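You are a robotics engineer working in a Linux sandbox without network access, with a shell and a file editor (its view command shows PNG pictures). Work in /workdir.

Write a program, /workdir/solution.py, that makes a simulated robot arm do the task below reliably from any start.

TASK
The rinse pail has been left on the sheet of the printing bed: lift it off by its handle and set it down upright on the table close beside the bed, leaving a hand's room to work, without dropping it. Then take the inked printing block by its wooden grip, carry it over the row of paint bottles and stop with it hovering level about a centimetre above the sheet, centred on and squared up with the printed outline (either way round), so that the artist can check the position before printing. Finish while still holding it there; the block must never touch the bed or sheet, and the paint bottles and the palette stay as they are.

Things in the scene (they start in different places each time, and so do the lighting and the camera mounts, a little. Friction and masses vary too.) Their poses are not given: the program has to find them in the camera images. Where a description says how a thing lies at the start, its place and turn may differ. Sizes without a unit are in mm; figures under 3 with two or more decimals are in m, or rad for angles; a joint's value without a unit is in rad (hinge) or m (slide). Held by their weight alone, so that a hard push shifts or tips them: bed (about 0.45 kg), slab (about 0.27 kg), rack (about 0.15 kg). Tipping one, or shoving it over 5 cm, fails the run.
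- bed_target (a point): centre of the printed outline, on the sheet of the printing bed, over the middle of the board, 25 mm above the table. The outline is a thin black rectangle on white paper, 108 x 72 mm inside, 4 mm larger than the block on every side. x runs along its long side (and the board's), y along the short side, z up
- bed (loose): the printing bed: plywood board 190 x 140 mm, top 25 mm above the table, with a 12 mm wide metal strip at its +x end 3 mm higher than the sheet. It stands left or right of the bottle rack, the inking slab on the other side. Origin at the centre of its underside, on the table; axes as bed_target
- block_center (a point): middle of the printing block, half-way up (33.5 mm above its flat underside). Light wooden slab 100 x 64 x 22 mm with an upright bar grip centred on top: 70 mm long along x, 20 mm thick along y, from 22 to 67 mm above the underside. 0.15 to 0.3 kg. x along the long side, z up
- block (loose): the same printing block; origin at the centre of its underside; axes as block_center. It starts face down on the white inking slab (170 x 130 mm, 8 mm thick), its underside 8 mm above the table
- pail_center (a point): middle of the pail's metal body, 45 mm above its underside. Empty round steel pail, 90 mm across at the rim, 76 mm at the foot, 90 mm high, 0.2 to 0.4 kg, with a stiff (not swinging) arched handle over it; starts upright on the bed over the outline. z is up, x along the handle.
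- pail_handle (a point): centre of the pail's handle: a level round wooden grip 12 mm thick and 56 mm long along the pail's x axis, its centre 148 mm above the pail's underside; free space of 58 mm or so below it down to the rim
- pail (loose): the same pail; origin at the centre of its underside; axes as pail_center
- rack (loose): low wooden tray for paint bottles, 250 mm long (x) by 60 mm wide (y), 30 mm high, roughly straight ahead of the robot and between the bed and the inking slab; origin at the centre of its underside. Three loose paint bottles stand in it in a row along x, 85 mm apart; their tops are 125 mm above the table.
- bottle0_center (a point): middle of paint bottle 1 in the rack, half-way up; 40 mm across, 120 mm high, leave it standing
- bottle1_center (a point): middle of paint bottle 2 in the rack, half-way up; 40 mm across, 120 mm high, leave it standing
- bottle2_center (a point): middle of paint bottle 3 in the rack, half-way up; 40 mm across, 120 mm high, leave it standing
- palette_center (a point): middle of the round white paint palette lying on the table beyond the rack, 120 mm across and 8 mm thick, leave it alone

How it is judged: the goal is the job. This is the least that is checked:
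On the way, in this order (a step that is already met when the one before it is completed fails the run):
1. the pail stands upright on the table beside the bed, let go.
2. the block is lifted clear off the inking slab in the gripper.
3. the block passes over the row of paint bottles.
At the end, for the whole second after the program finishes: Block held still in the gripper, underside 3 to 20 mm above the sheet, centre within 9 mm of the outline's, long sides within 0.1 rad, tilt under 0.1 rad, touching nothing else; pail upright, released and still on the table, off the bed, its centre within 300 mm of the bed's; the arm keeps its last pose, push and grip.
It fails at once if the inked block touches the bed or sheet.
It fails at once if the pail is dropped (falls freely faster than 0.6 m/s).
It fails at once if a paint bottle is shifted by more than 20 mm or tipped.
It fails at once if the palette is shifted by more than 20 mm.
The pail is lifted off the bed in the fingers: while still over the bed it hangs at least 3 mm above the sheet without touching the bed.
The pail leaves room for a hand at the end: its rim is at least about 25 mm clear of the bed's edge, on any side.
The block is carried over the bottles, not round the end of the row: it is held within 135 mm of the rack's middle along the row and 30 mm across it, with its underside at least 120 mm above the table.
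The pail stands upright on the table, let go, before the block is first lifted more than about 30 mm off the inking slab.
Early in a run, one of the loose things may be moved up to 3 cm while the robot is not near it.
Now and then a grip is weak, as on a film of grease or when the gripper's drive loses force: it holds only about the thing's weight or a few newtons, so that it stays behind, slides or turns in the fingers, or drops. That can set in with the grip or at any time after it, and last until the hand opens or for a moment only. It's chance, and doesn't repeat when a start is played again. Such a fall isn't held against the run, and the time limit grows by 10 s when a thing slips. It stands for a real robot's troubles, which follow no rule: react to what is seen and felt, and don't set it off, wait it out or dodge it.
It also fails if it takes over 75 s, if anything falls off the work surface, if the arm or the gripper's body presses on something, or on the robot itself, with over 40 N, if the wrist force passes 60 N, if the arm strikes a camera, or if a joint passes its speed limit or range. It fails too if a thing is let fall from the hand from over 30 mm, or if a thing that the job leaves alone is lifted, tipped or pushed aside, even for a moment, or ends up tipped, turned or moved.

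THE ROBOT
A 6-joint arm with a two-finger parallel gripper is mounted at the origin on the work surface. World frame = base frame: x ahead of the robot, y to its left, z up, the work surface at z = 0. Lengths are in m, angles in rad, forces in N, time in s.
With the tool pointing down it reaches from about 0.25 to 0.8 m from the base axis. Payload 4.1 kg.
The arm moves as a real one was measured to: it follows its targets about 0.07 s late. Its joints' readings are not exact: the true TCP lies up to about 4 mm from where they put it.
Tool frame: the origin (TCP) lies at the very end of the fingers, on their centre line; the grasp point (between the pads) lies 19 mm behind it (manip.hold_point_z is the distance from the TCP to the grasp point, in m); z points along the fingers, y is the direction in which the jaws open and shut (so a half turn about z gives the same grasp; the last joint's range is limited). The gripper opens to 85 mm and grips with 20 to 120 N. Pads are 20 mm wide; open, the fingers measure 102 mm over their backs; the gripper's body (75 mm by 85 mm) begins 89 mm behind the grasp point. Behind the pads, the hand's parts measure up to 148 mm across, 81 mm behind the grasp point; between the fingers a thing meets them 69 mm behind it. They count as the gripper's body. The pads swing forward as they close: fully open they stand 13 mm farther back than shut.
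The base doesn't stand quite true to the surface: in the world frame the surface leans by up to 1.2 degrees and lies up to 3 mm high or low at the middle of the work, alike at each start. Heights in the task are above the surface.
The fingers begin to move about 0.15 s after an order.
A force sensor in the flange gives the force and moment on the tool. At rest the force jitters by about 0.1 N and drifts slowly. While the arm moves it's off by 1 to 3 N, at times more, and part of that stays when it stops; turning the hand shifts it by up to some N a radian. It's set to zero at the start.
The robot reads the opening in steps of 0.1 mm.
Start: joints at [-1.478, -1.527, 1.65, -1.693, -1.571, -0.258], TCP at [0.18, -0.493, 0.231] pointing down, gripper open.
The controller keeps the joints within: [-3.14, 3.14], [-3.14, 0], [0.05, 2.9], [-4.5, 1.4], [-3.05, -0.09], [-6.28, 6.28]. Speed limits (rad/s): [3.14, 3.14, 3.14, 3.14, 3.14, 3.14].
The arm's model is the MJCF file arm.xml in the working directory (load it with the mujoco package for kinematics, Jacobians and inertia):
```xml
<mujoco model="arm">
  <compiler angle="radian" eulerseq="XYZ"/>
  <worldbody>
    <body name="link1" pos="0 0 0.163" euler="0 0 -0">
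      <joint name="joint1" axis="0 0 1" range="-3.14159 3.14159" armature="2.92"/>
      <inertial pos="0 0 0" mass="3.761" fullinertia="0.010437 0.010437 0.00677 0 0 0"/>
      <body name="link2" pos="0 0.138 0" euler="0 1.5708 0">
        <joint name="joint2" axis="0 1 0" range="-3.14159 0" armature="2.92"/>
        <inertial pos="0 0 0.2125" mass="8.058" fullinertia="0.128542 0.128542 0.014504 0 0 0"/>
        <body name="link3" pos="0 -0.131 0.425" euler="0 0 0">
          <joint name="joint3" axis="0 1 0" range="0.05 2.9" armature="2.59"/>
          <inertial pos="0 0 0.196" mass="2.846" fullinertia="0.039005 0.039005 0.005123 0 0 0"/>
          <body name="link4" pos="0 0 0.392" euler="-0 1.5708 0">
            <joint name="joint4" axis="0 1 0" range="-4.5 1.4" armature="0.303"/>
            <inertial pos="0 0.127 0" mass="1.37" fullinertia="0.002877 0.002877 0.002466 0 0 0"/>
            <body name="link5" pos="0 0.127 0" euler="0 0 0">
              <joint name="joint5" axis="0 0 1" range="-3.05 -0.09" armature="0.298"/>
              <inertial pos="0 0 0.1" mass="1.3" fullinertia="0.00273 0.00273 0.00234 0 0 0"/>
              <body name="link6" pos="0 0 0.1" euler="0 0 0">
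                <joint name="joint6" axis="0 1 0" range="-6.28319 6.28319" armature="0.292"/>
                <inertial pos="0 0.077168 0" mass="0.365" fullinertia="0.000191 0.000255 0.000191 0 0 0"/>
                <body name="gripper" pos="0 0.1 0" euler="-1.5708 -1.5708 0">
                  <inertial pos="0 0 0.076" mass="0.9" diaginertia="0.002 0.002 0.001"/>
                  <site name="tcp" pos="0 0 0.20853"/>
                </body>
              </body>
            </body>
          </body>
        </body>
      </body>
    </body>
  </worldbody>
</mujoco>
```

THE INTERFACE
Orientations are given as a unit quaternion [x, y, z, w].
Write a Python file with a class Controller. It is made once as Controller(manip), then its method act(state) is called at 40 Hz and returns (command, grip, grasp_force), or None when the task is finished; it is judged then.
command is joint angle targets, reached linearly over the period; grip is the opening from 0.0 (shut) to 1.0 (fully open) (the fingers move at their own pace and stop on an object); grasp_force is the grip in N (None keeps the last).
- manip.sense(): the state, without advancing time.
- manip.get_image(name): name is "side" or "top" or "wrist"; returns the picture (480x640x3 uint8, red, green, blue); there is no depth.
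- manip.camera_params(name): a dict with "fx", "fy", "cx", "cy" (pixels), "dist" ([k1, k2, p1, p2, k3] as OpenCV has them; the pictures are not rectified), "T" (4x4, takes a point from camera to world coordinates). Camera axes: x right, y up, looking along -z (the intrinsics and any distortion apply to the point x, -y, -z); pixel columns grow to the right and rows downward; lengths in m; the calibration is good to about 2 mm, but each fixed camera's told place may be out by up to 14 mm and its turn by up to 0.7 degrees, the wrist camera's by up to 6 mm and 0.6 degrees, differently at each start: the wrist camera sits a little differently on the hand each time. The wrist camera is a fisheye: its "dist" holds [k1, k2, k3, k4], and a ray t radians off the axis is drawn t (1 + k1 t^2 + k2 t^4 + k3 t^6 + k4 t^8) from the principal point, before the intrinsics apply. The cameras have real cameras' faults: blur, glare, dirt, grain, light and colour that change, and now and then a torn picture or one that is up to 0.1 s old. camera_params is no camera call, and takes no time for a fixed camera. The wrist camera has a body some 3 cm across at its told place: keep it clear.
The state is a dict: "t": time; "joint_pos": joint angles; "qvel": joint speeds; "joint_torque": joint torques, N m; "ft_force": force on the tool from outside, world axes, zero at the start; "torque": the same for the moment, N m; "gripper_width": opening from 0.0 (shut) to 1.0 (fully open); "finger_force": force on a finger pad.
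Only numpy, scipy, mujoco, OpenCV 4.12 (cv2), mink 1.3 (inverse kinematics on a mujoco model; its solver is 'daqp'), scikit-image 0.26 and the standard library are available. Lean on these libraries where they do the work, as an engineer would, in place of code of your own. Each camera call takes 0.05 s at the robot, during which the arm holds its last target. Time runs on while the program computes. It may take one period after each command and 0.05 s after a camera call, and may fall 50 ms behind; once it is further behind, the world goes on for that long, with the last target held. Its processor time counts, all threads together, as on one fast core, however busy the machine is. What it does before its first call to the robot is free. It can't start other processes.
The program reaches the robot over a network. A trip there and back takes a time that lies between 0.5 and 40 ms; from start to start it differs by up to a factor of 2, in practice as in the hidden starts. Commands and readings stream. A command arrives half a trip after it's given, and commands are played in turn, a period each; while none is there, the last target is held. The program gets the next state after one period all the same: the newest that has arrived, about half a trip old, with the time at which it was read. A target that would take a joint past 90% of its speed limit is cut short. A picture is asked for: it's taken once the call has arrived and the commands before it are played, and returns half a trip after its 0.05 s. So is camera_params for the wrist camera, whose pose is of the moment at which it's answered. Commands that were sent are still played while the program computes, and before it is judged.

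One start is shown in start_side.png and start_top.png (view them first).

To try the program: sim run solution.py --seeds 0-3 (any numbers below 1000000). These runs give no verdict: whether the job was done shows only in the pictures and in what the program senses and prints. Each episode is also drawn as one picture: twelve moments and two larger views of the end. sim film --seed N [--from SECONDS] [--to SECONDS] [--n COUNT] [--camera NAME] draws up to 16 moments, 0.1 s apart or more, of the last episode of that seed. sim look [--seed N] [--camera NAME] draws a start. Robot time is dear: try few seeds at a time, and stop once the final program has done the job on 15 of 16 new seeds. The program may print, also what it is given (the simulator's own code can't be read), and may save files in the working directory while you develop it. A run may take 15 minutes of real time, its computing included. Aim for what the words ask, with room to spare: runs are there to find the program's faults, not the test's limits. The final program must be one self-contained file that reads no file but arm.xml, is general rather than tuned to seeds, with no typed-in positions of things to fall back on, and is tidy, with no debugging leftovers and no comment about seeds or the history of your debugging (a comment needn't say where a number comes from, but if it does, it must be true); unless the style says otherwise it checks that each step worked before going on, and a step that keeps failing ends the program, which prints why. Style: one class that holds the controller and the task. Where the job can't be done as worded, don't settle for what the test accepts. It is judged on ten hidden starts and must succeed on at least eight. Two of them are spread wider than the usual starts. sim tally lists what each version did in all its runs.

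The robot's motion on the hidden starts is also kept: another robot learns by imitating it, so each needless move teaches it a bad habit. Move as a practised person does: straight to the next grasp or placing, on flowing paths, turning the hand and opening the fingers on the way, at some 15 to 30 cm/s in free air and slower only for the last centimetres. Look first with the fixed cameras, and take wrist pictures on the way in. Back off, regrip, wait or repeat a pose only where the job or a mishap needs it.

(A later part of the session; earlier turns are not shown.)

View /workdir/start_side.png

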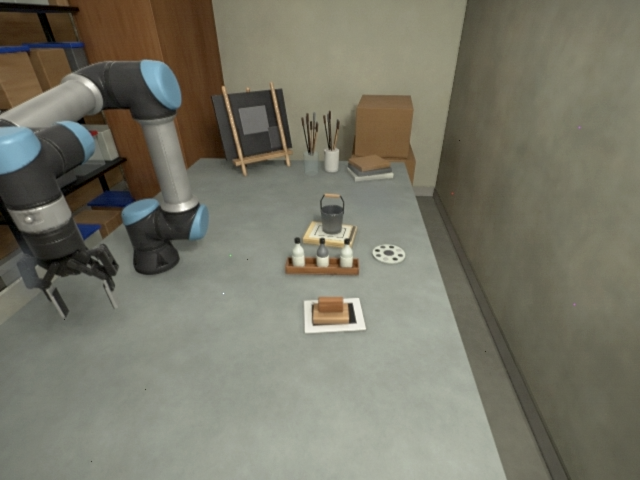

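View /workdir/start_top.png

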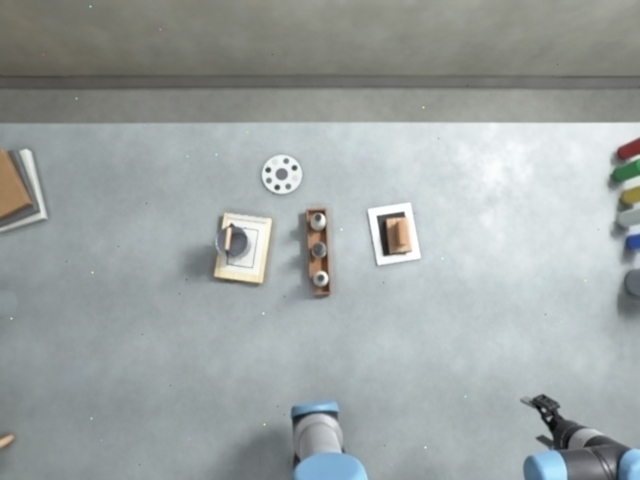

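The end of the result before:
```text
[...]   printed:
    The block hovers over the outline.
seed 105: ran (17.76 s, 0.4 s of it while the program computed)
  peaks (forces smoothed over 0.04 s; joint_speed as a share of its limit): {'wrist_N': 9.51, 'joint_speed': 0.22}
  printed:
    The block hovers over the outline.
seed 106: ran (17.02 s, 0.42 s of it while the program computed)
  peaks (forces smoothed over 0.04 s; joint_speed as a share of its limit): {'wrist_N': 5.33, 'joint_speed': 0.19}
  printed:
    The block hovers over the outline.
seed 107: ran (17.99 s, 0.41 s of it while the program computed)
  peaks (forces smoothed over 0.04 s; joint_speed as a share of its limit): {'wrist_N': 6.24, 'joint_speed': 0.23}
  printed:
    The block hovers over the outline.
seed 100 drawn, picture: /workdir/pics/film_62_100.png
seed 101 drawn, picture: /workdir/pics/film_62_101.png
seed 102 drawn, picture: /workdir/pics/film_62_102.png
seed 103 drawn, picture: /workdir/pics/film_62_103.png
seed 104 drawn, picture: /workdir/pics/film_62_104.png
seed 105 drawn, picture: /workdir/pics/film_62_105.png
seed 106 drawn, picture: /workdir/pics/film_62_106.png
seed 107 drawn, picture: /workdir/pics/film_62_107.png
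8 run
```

```bash
cd /workdir && cat > dev/ends.py <<'E'
import sys,cv2,numpy as np
ims=[cv2.imread(f)[675:] for f in sys.argv[2:]]
cv2.imwrite(sys.argv[1],np.vstack(ims))
E
python dev/ends.py pics/e1.png pics/film_62_10[0-3].png; python dev/ends.py pics/e2.png pics/film_62_10[4-7].png
```

View /workdir/pics/e1.png

View /workdir/pics/e2.png

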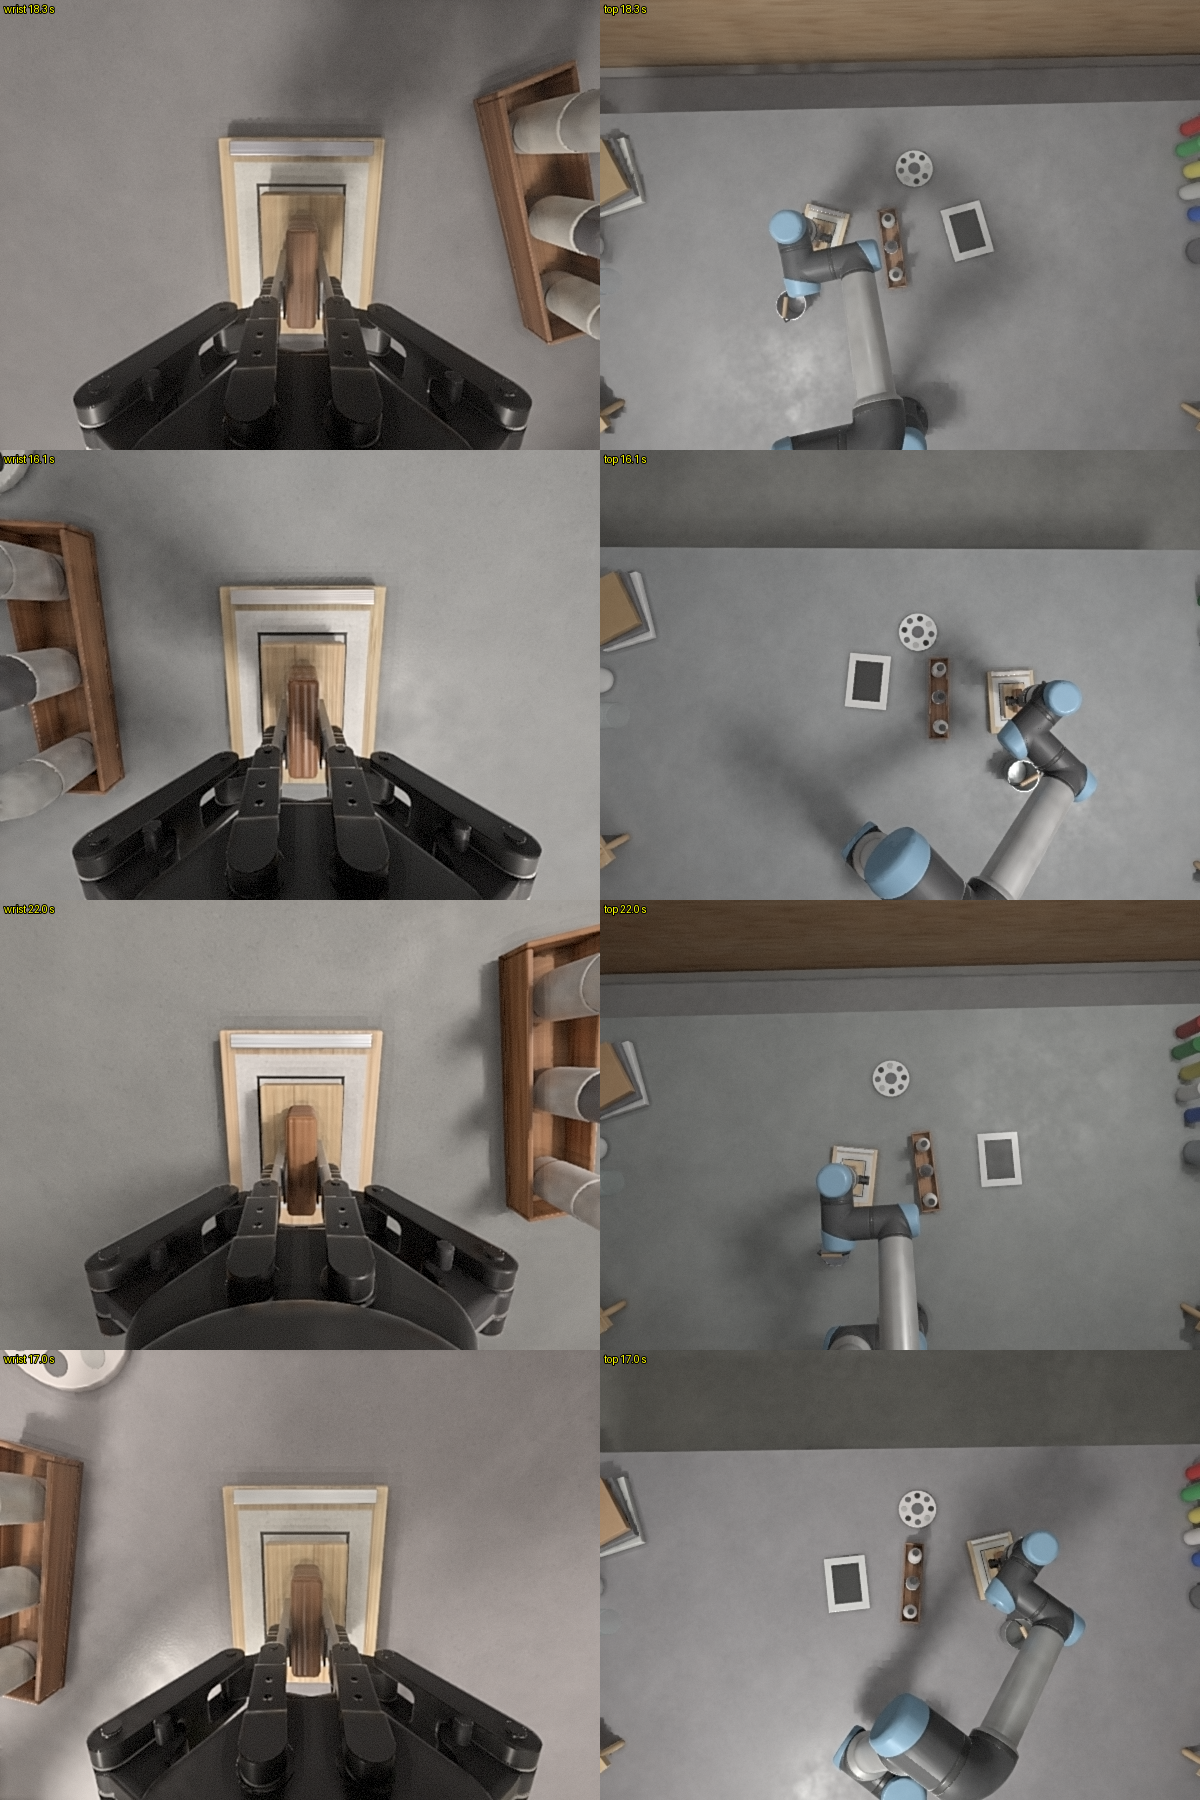

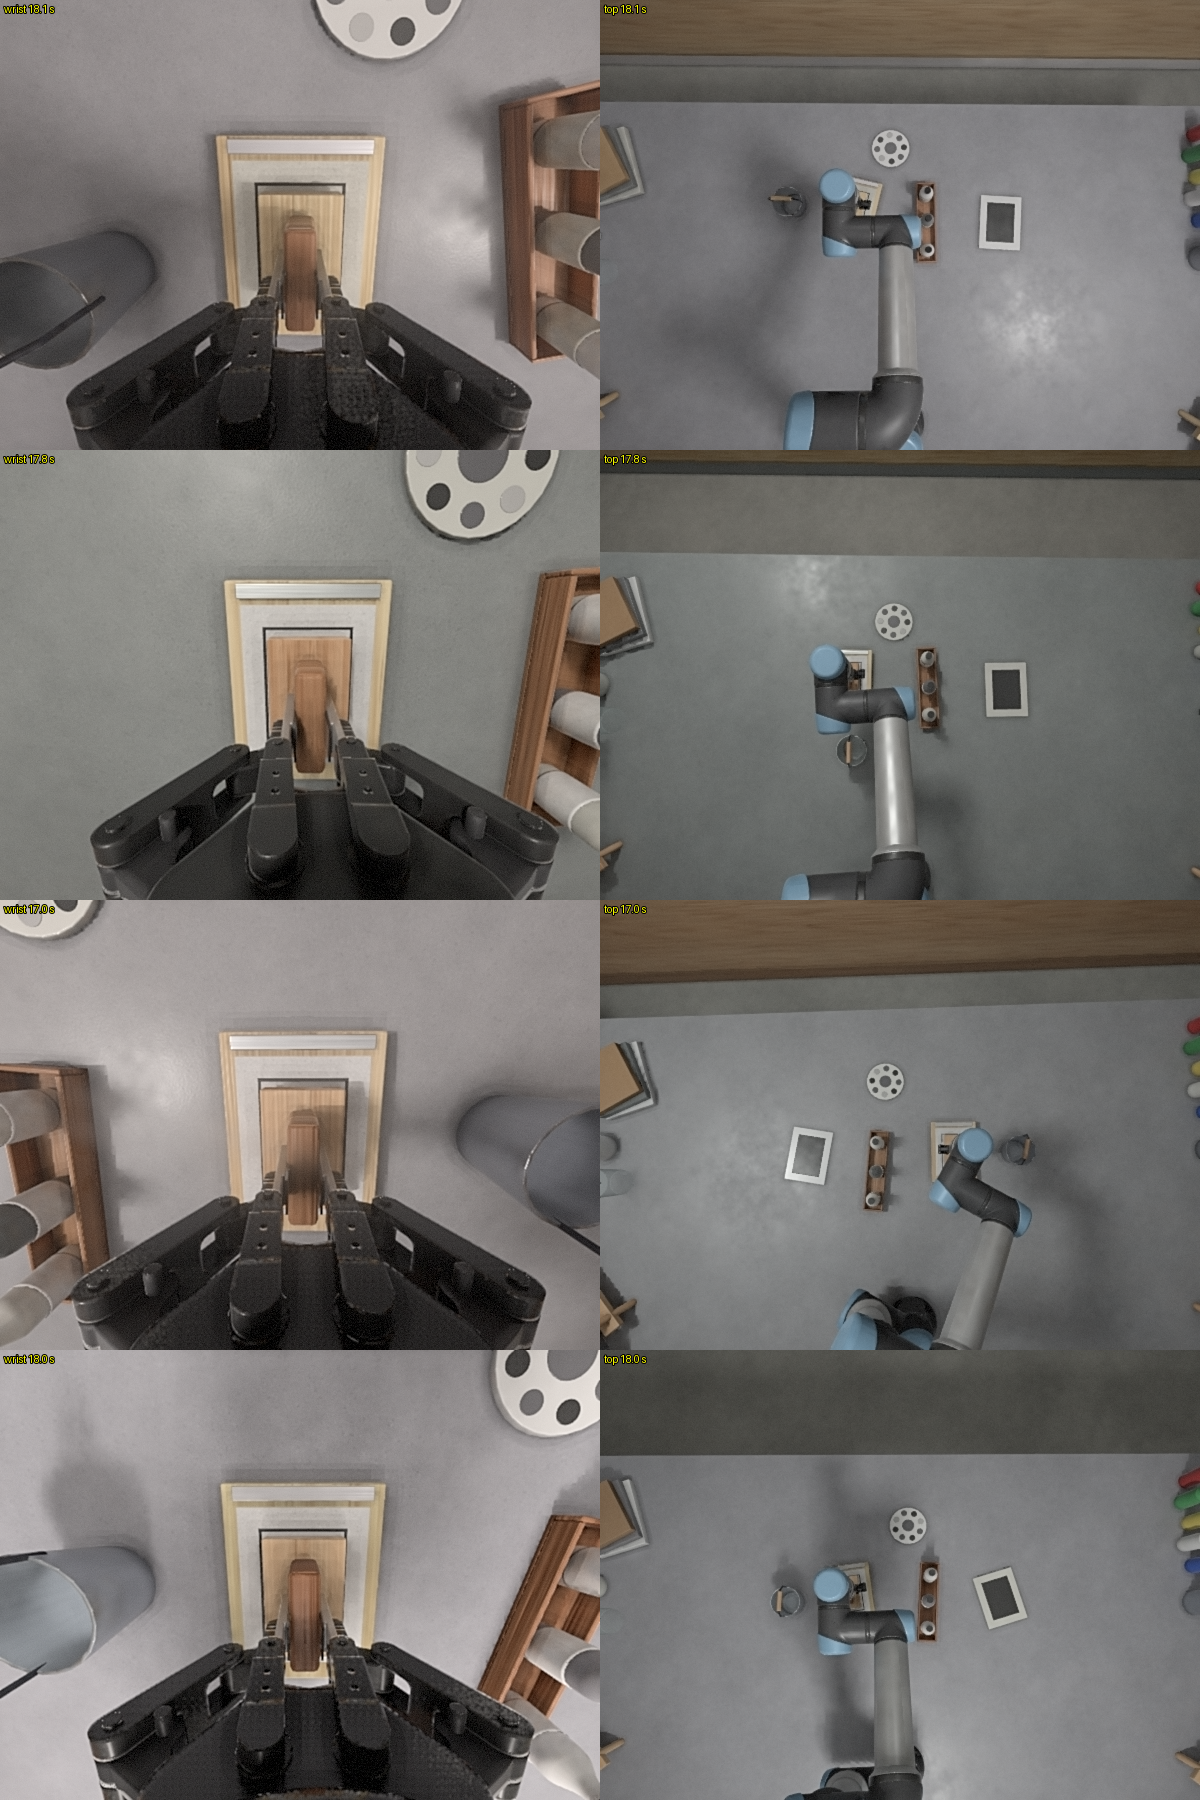

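```bash
cd /workdir && sim film --seed 102 --from 10 --to 22 --n 16 --camera side; sim film --seed 103 --from 2.5 --to 10 --n 16 --camera side; sim tally | tail -2
```

```text
picture: /workdir/pics/part_0_102.png
picture: /workdir/pics/part_1_103.png
version 9, dev/faulted.py: 1 runs, on seeds 28; peak wrist force 8 N, highest fall 0 mm, largest shift of a thing to be left alone 0 mm
version 10, solution.py as it stands: 8 runs, on seeds 100-107; peak wrist force 20 N, highest fall 0 mm, largest shift of a thing to be left alone 0 mm
```

View /workdir/pics/part_0_102.png

View /workdir/pics/part_1_103.png

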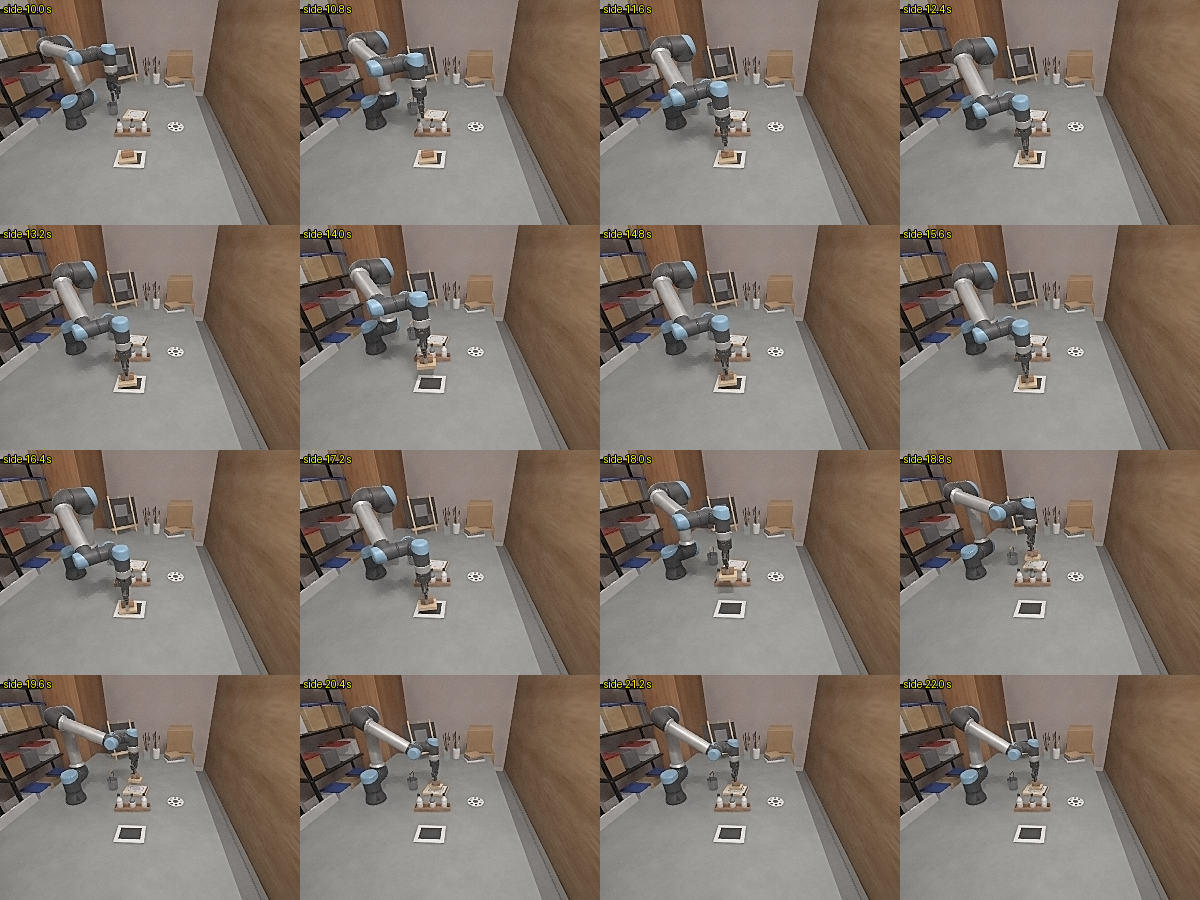

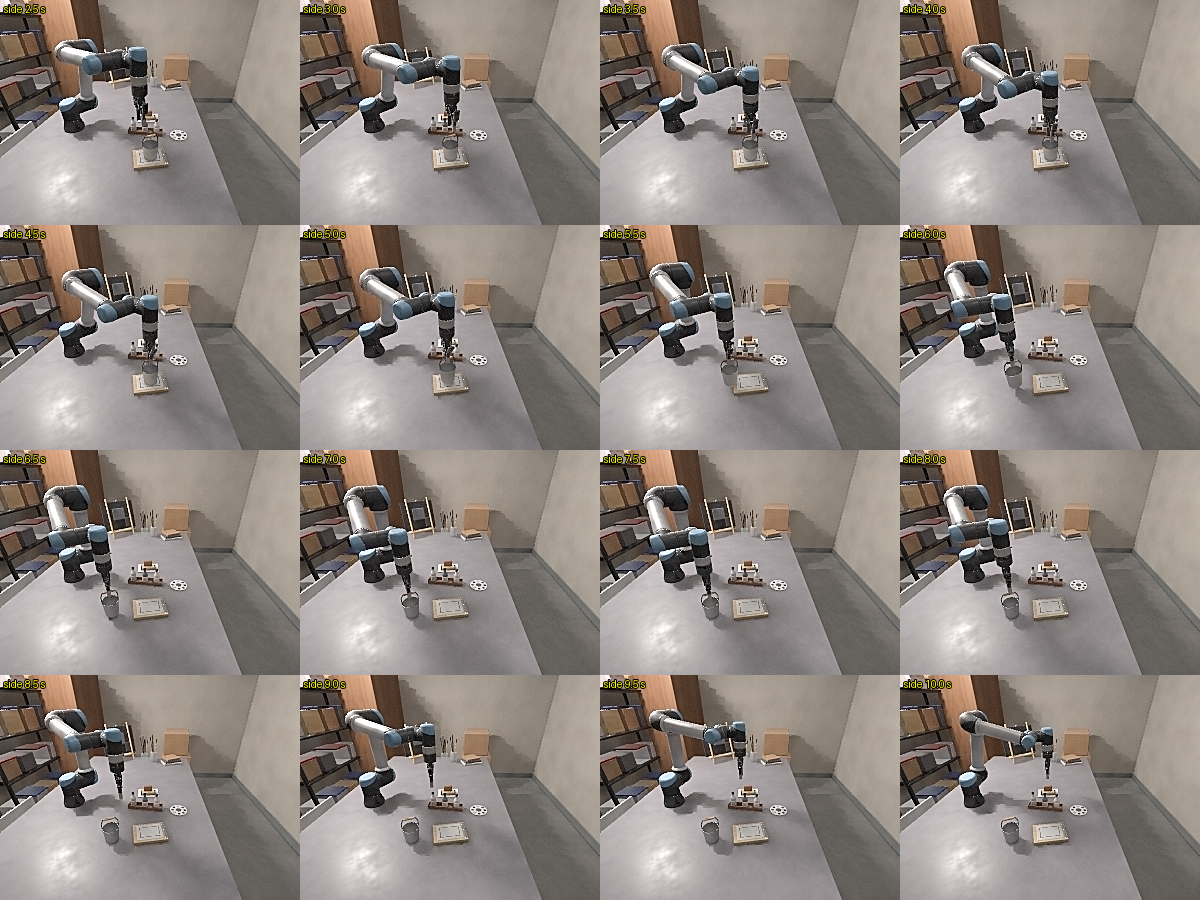

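```bash
cd /workdir && sim run solution.py --seeds 108-115 | grep -v printed: | sed 's/peaks (forces.*limit)//' | cut -c1-200; python dev/ends.py pics/e1.png pics/film_*_10[89].png pics/film_*_11[01].png; python dev/ends.py pics/e2.png pics/film_*_11[2-5].png; sim tally | tail -1
```

View /workdir/pics/e1.png

View /workdir/pics/e2.png

```text
seed 108: ran (18.81 s, 0.41 s of it while the program computed)
  : {'wrist_N': 5.69, 'joint_speed': 0.32}
    The block hovers over the outline.
seed 109: ran (16.75 s, 0.41 s of it while the program computed)
  : {'wrist_N': 13.57, 'joint_speed': 0.23}
    The block hovers over the outline.
seed 110: ran (16.76 s, 0.42 s of it while the program computed)
  : {'wrist_N': 12.48, 'joint_speed': 0.34}
    The block hovers over the outline.
seed 111: ran (17.88 s, 0.42 s of it while the program computed)
  : {'wrist_N': 12.21, 'joint_speed': 0.39}
    The block hovers over the outline.
seed 112: ran (18.42 s, 0.43 s of it while the program computed)
  : {'wrist_N': 4.74, 'joint_speed': 0.23}
    The block hovers over the outline.
seed 113: ran (18.72 s, 0.5 s of it while the program computed)
  : {'wrist_N': 10.46, 'joint_speed': 0.23}
    The block hovers over the outline.
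seed 114: ran (17.15 s, 0.41 s of it while the program computed)
  : {'wrist_N': 5.74, 'joint_speed': 0.18}
    The block hovers over the outline.
seed 115: ran (16.53 s, 0.42 s of it while the program computed)
  : {'wrist_N': 4.68, 'joint_speed': 0.27}
    The block hovers over the outline.
seed 108 drawn, picture: /workdir/pics/film_70_108.png
seed 109 drawn, picture: /workdir/pics/film_70_109.png
seed 110 drawn, picture: /workdir/pics/film_70_110.png
seed 111 drawn, picture: /workdir/pics/film_70_111.png
seed 112 drawn, picture: /workdir/pics/film_70_112.png
seed 113 drawn, picture: /workdir/pics/film_70_113.png
seed 114 drawn, picture: /workdir/pics/film_70_114.png
seed 115 drawn, picture: /workdir/pics/film_70_115.png
8 run
version 10, solution.py as it stands: 16 runs, on seeds 100-115; peak wrist force 20 N, highest fall 0 mm, largest shift of a thing to be left alone 0 mm
```

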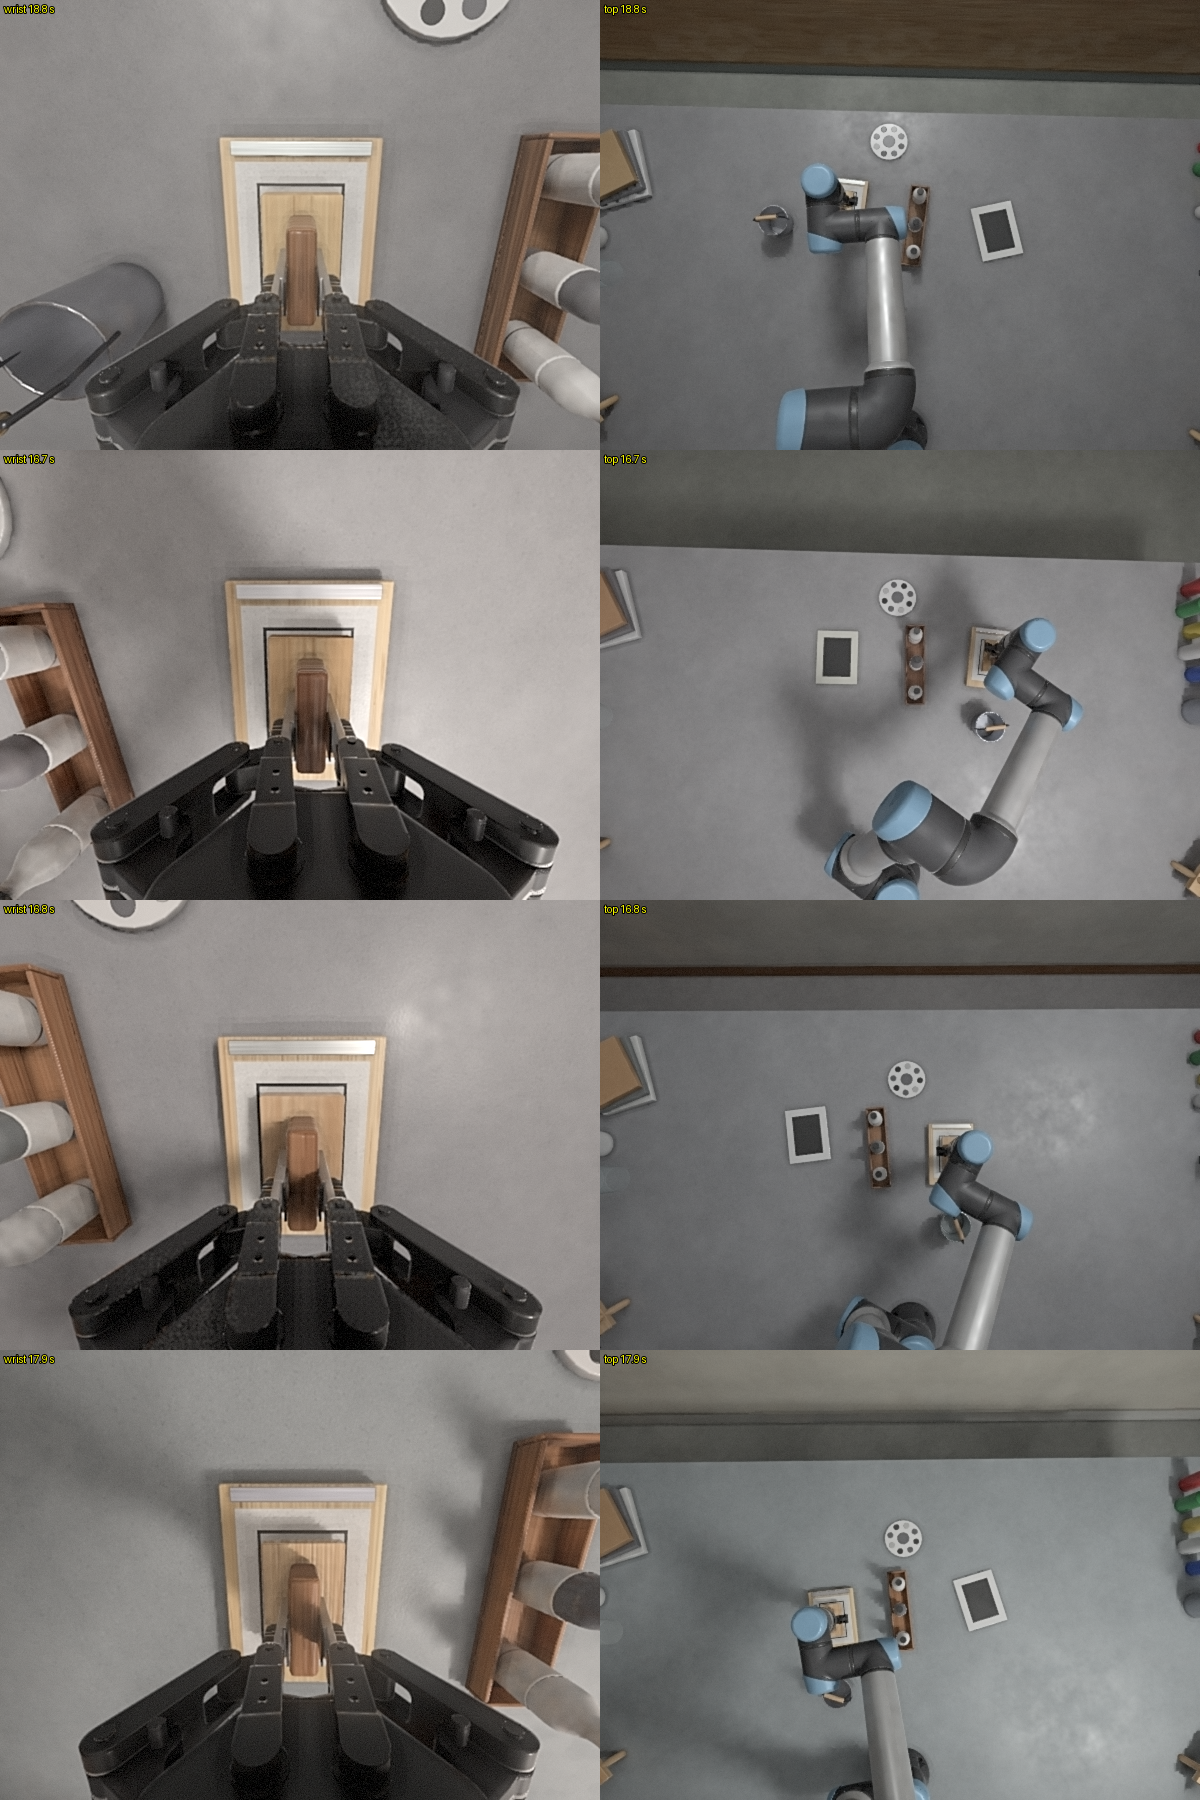

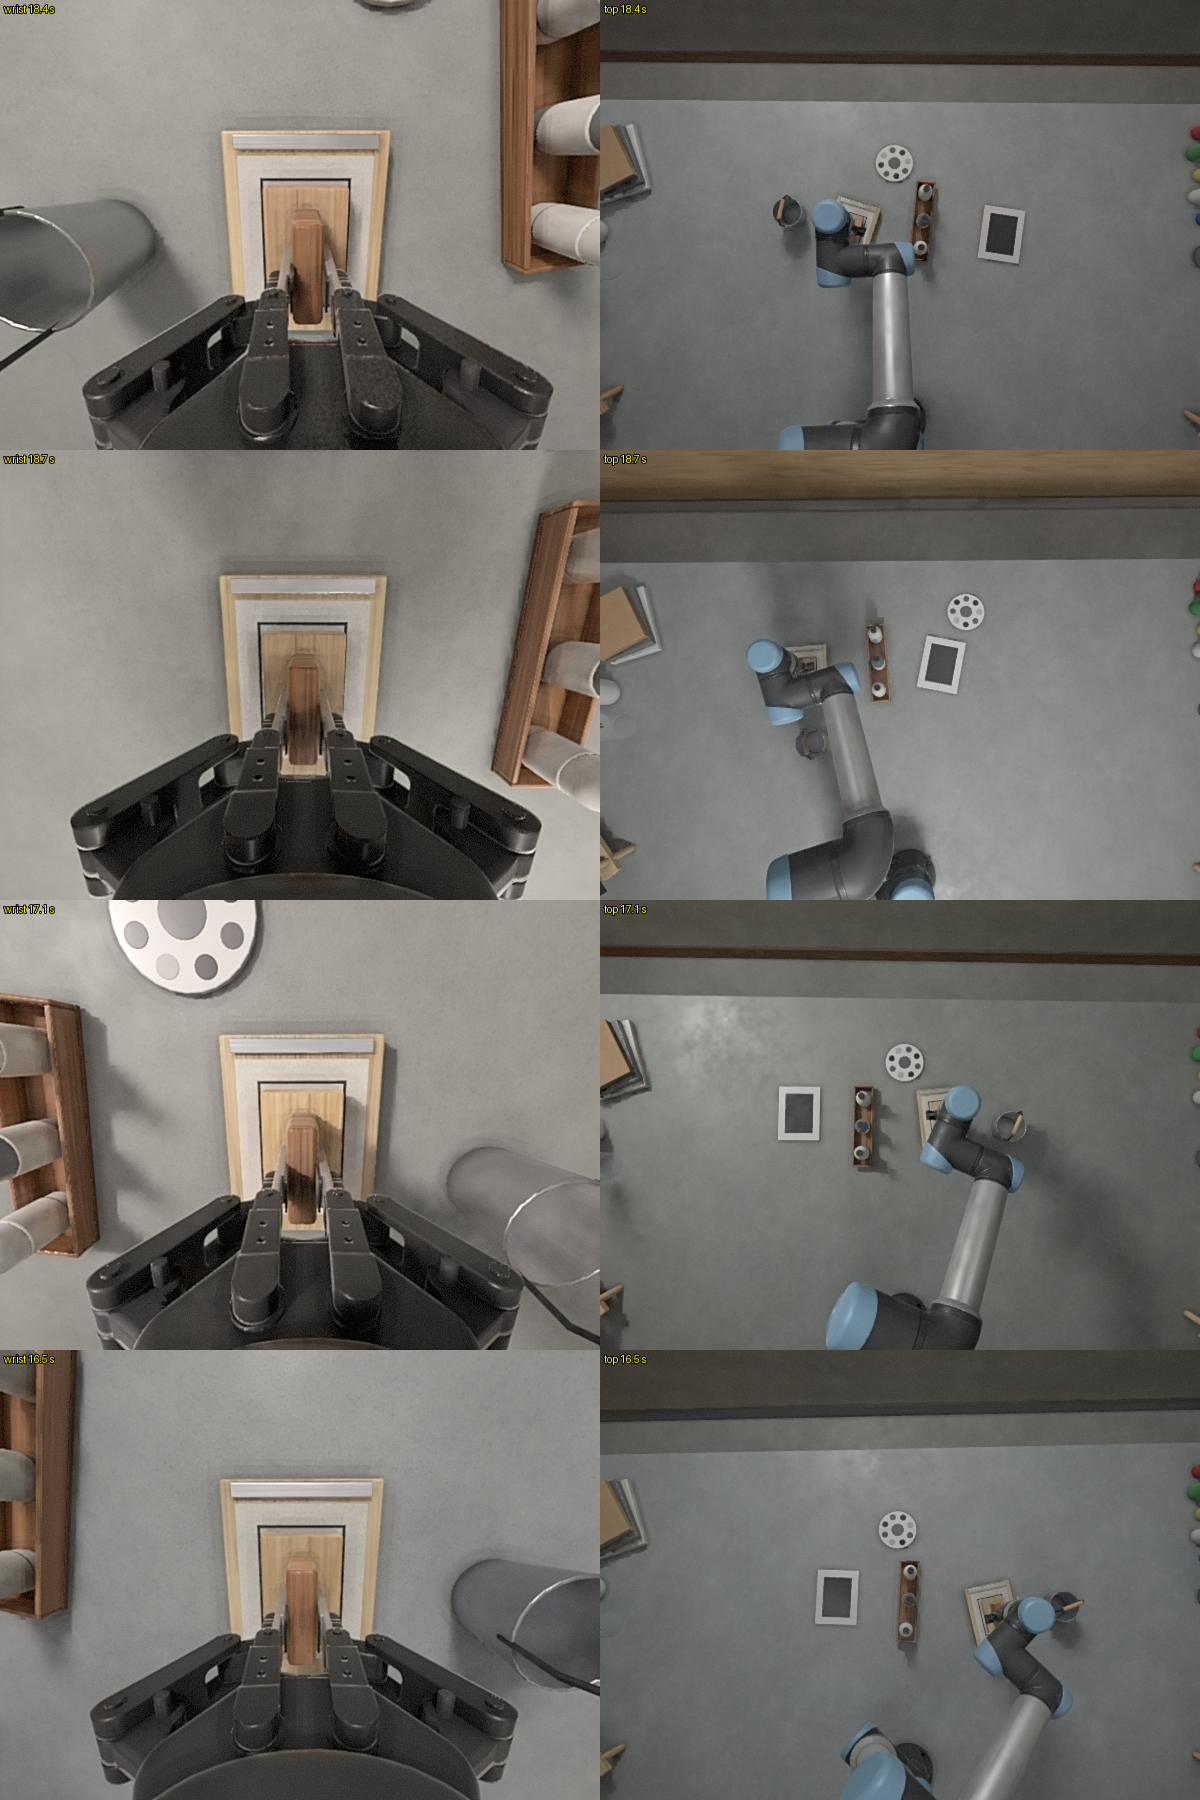

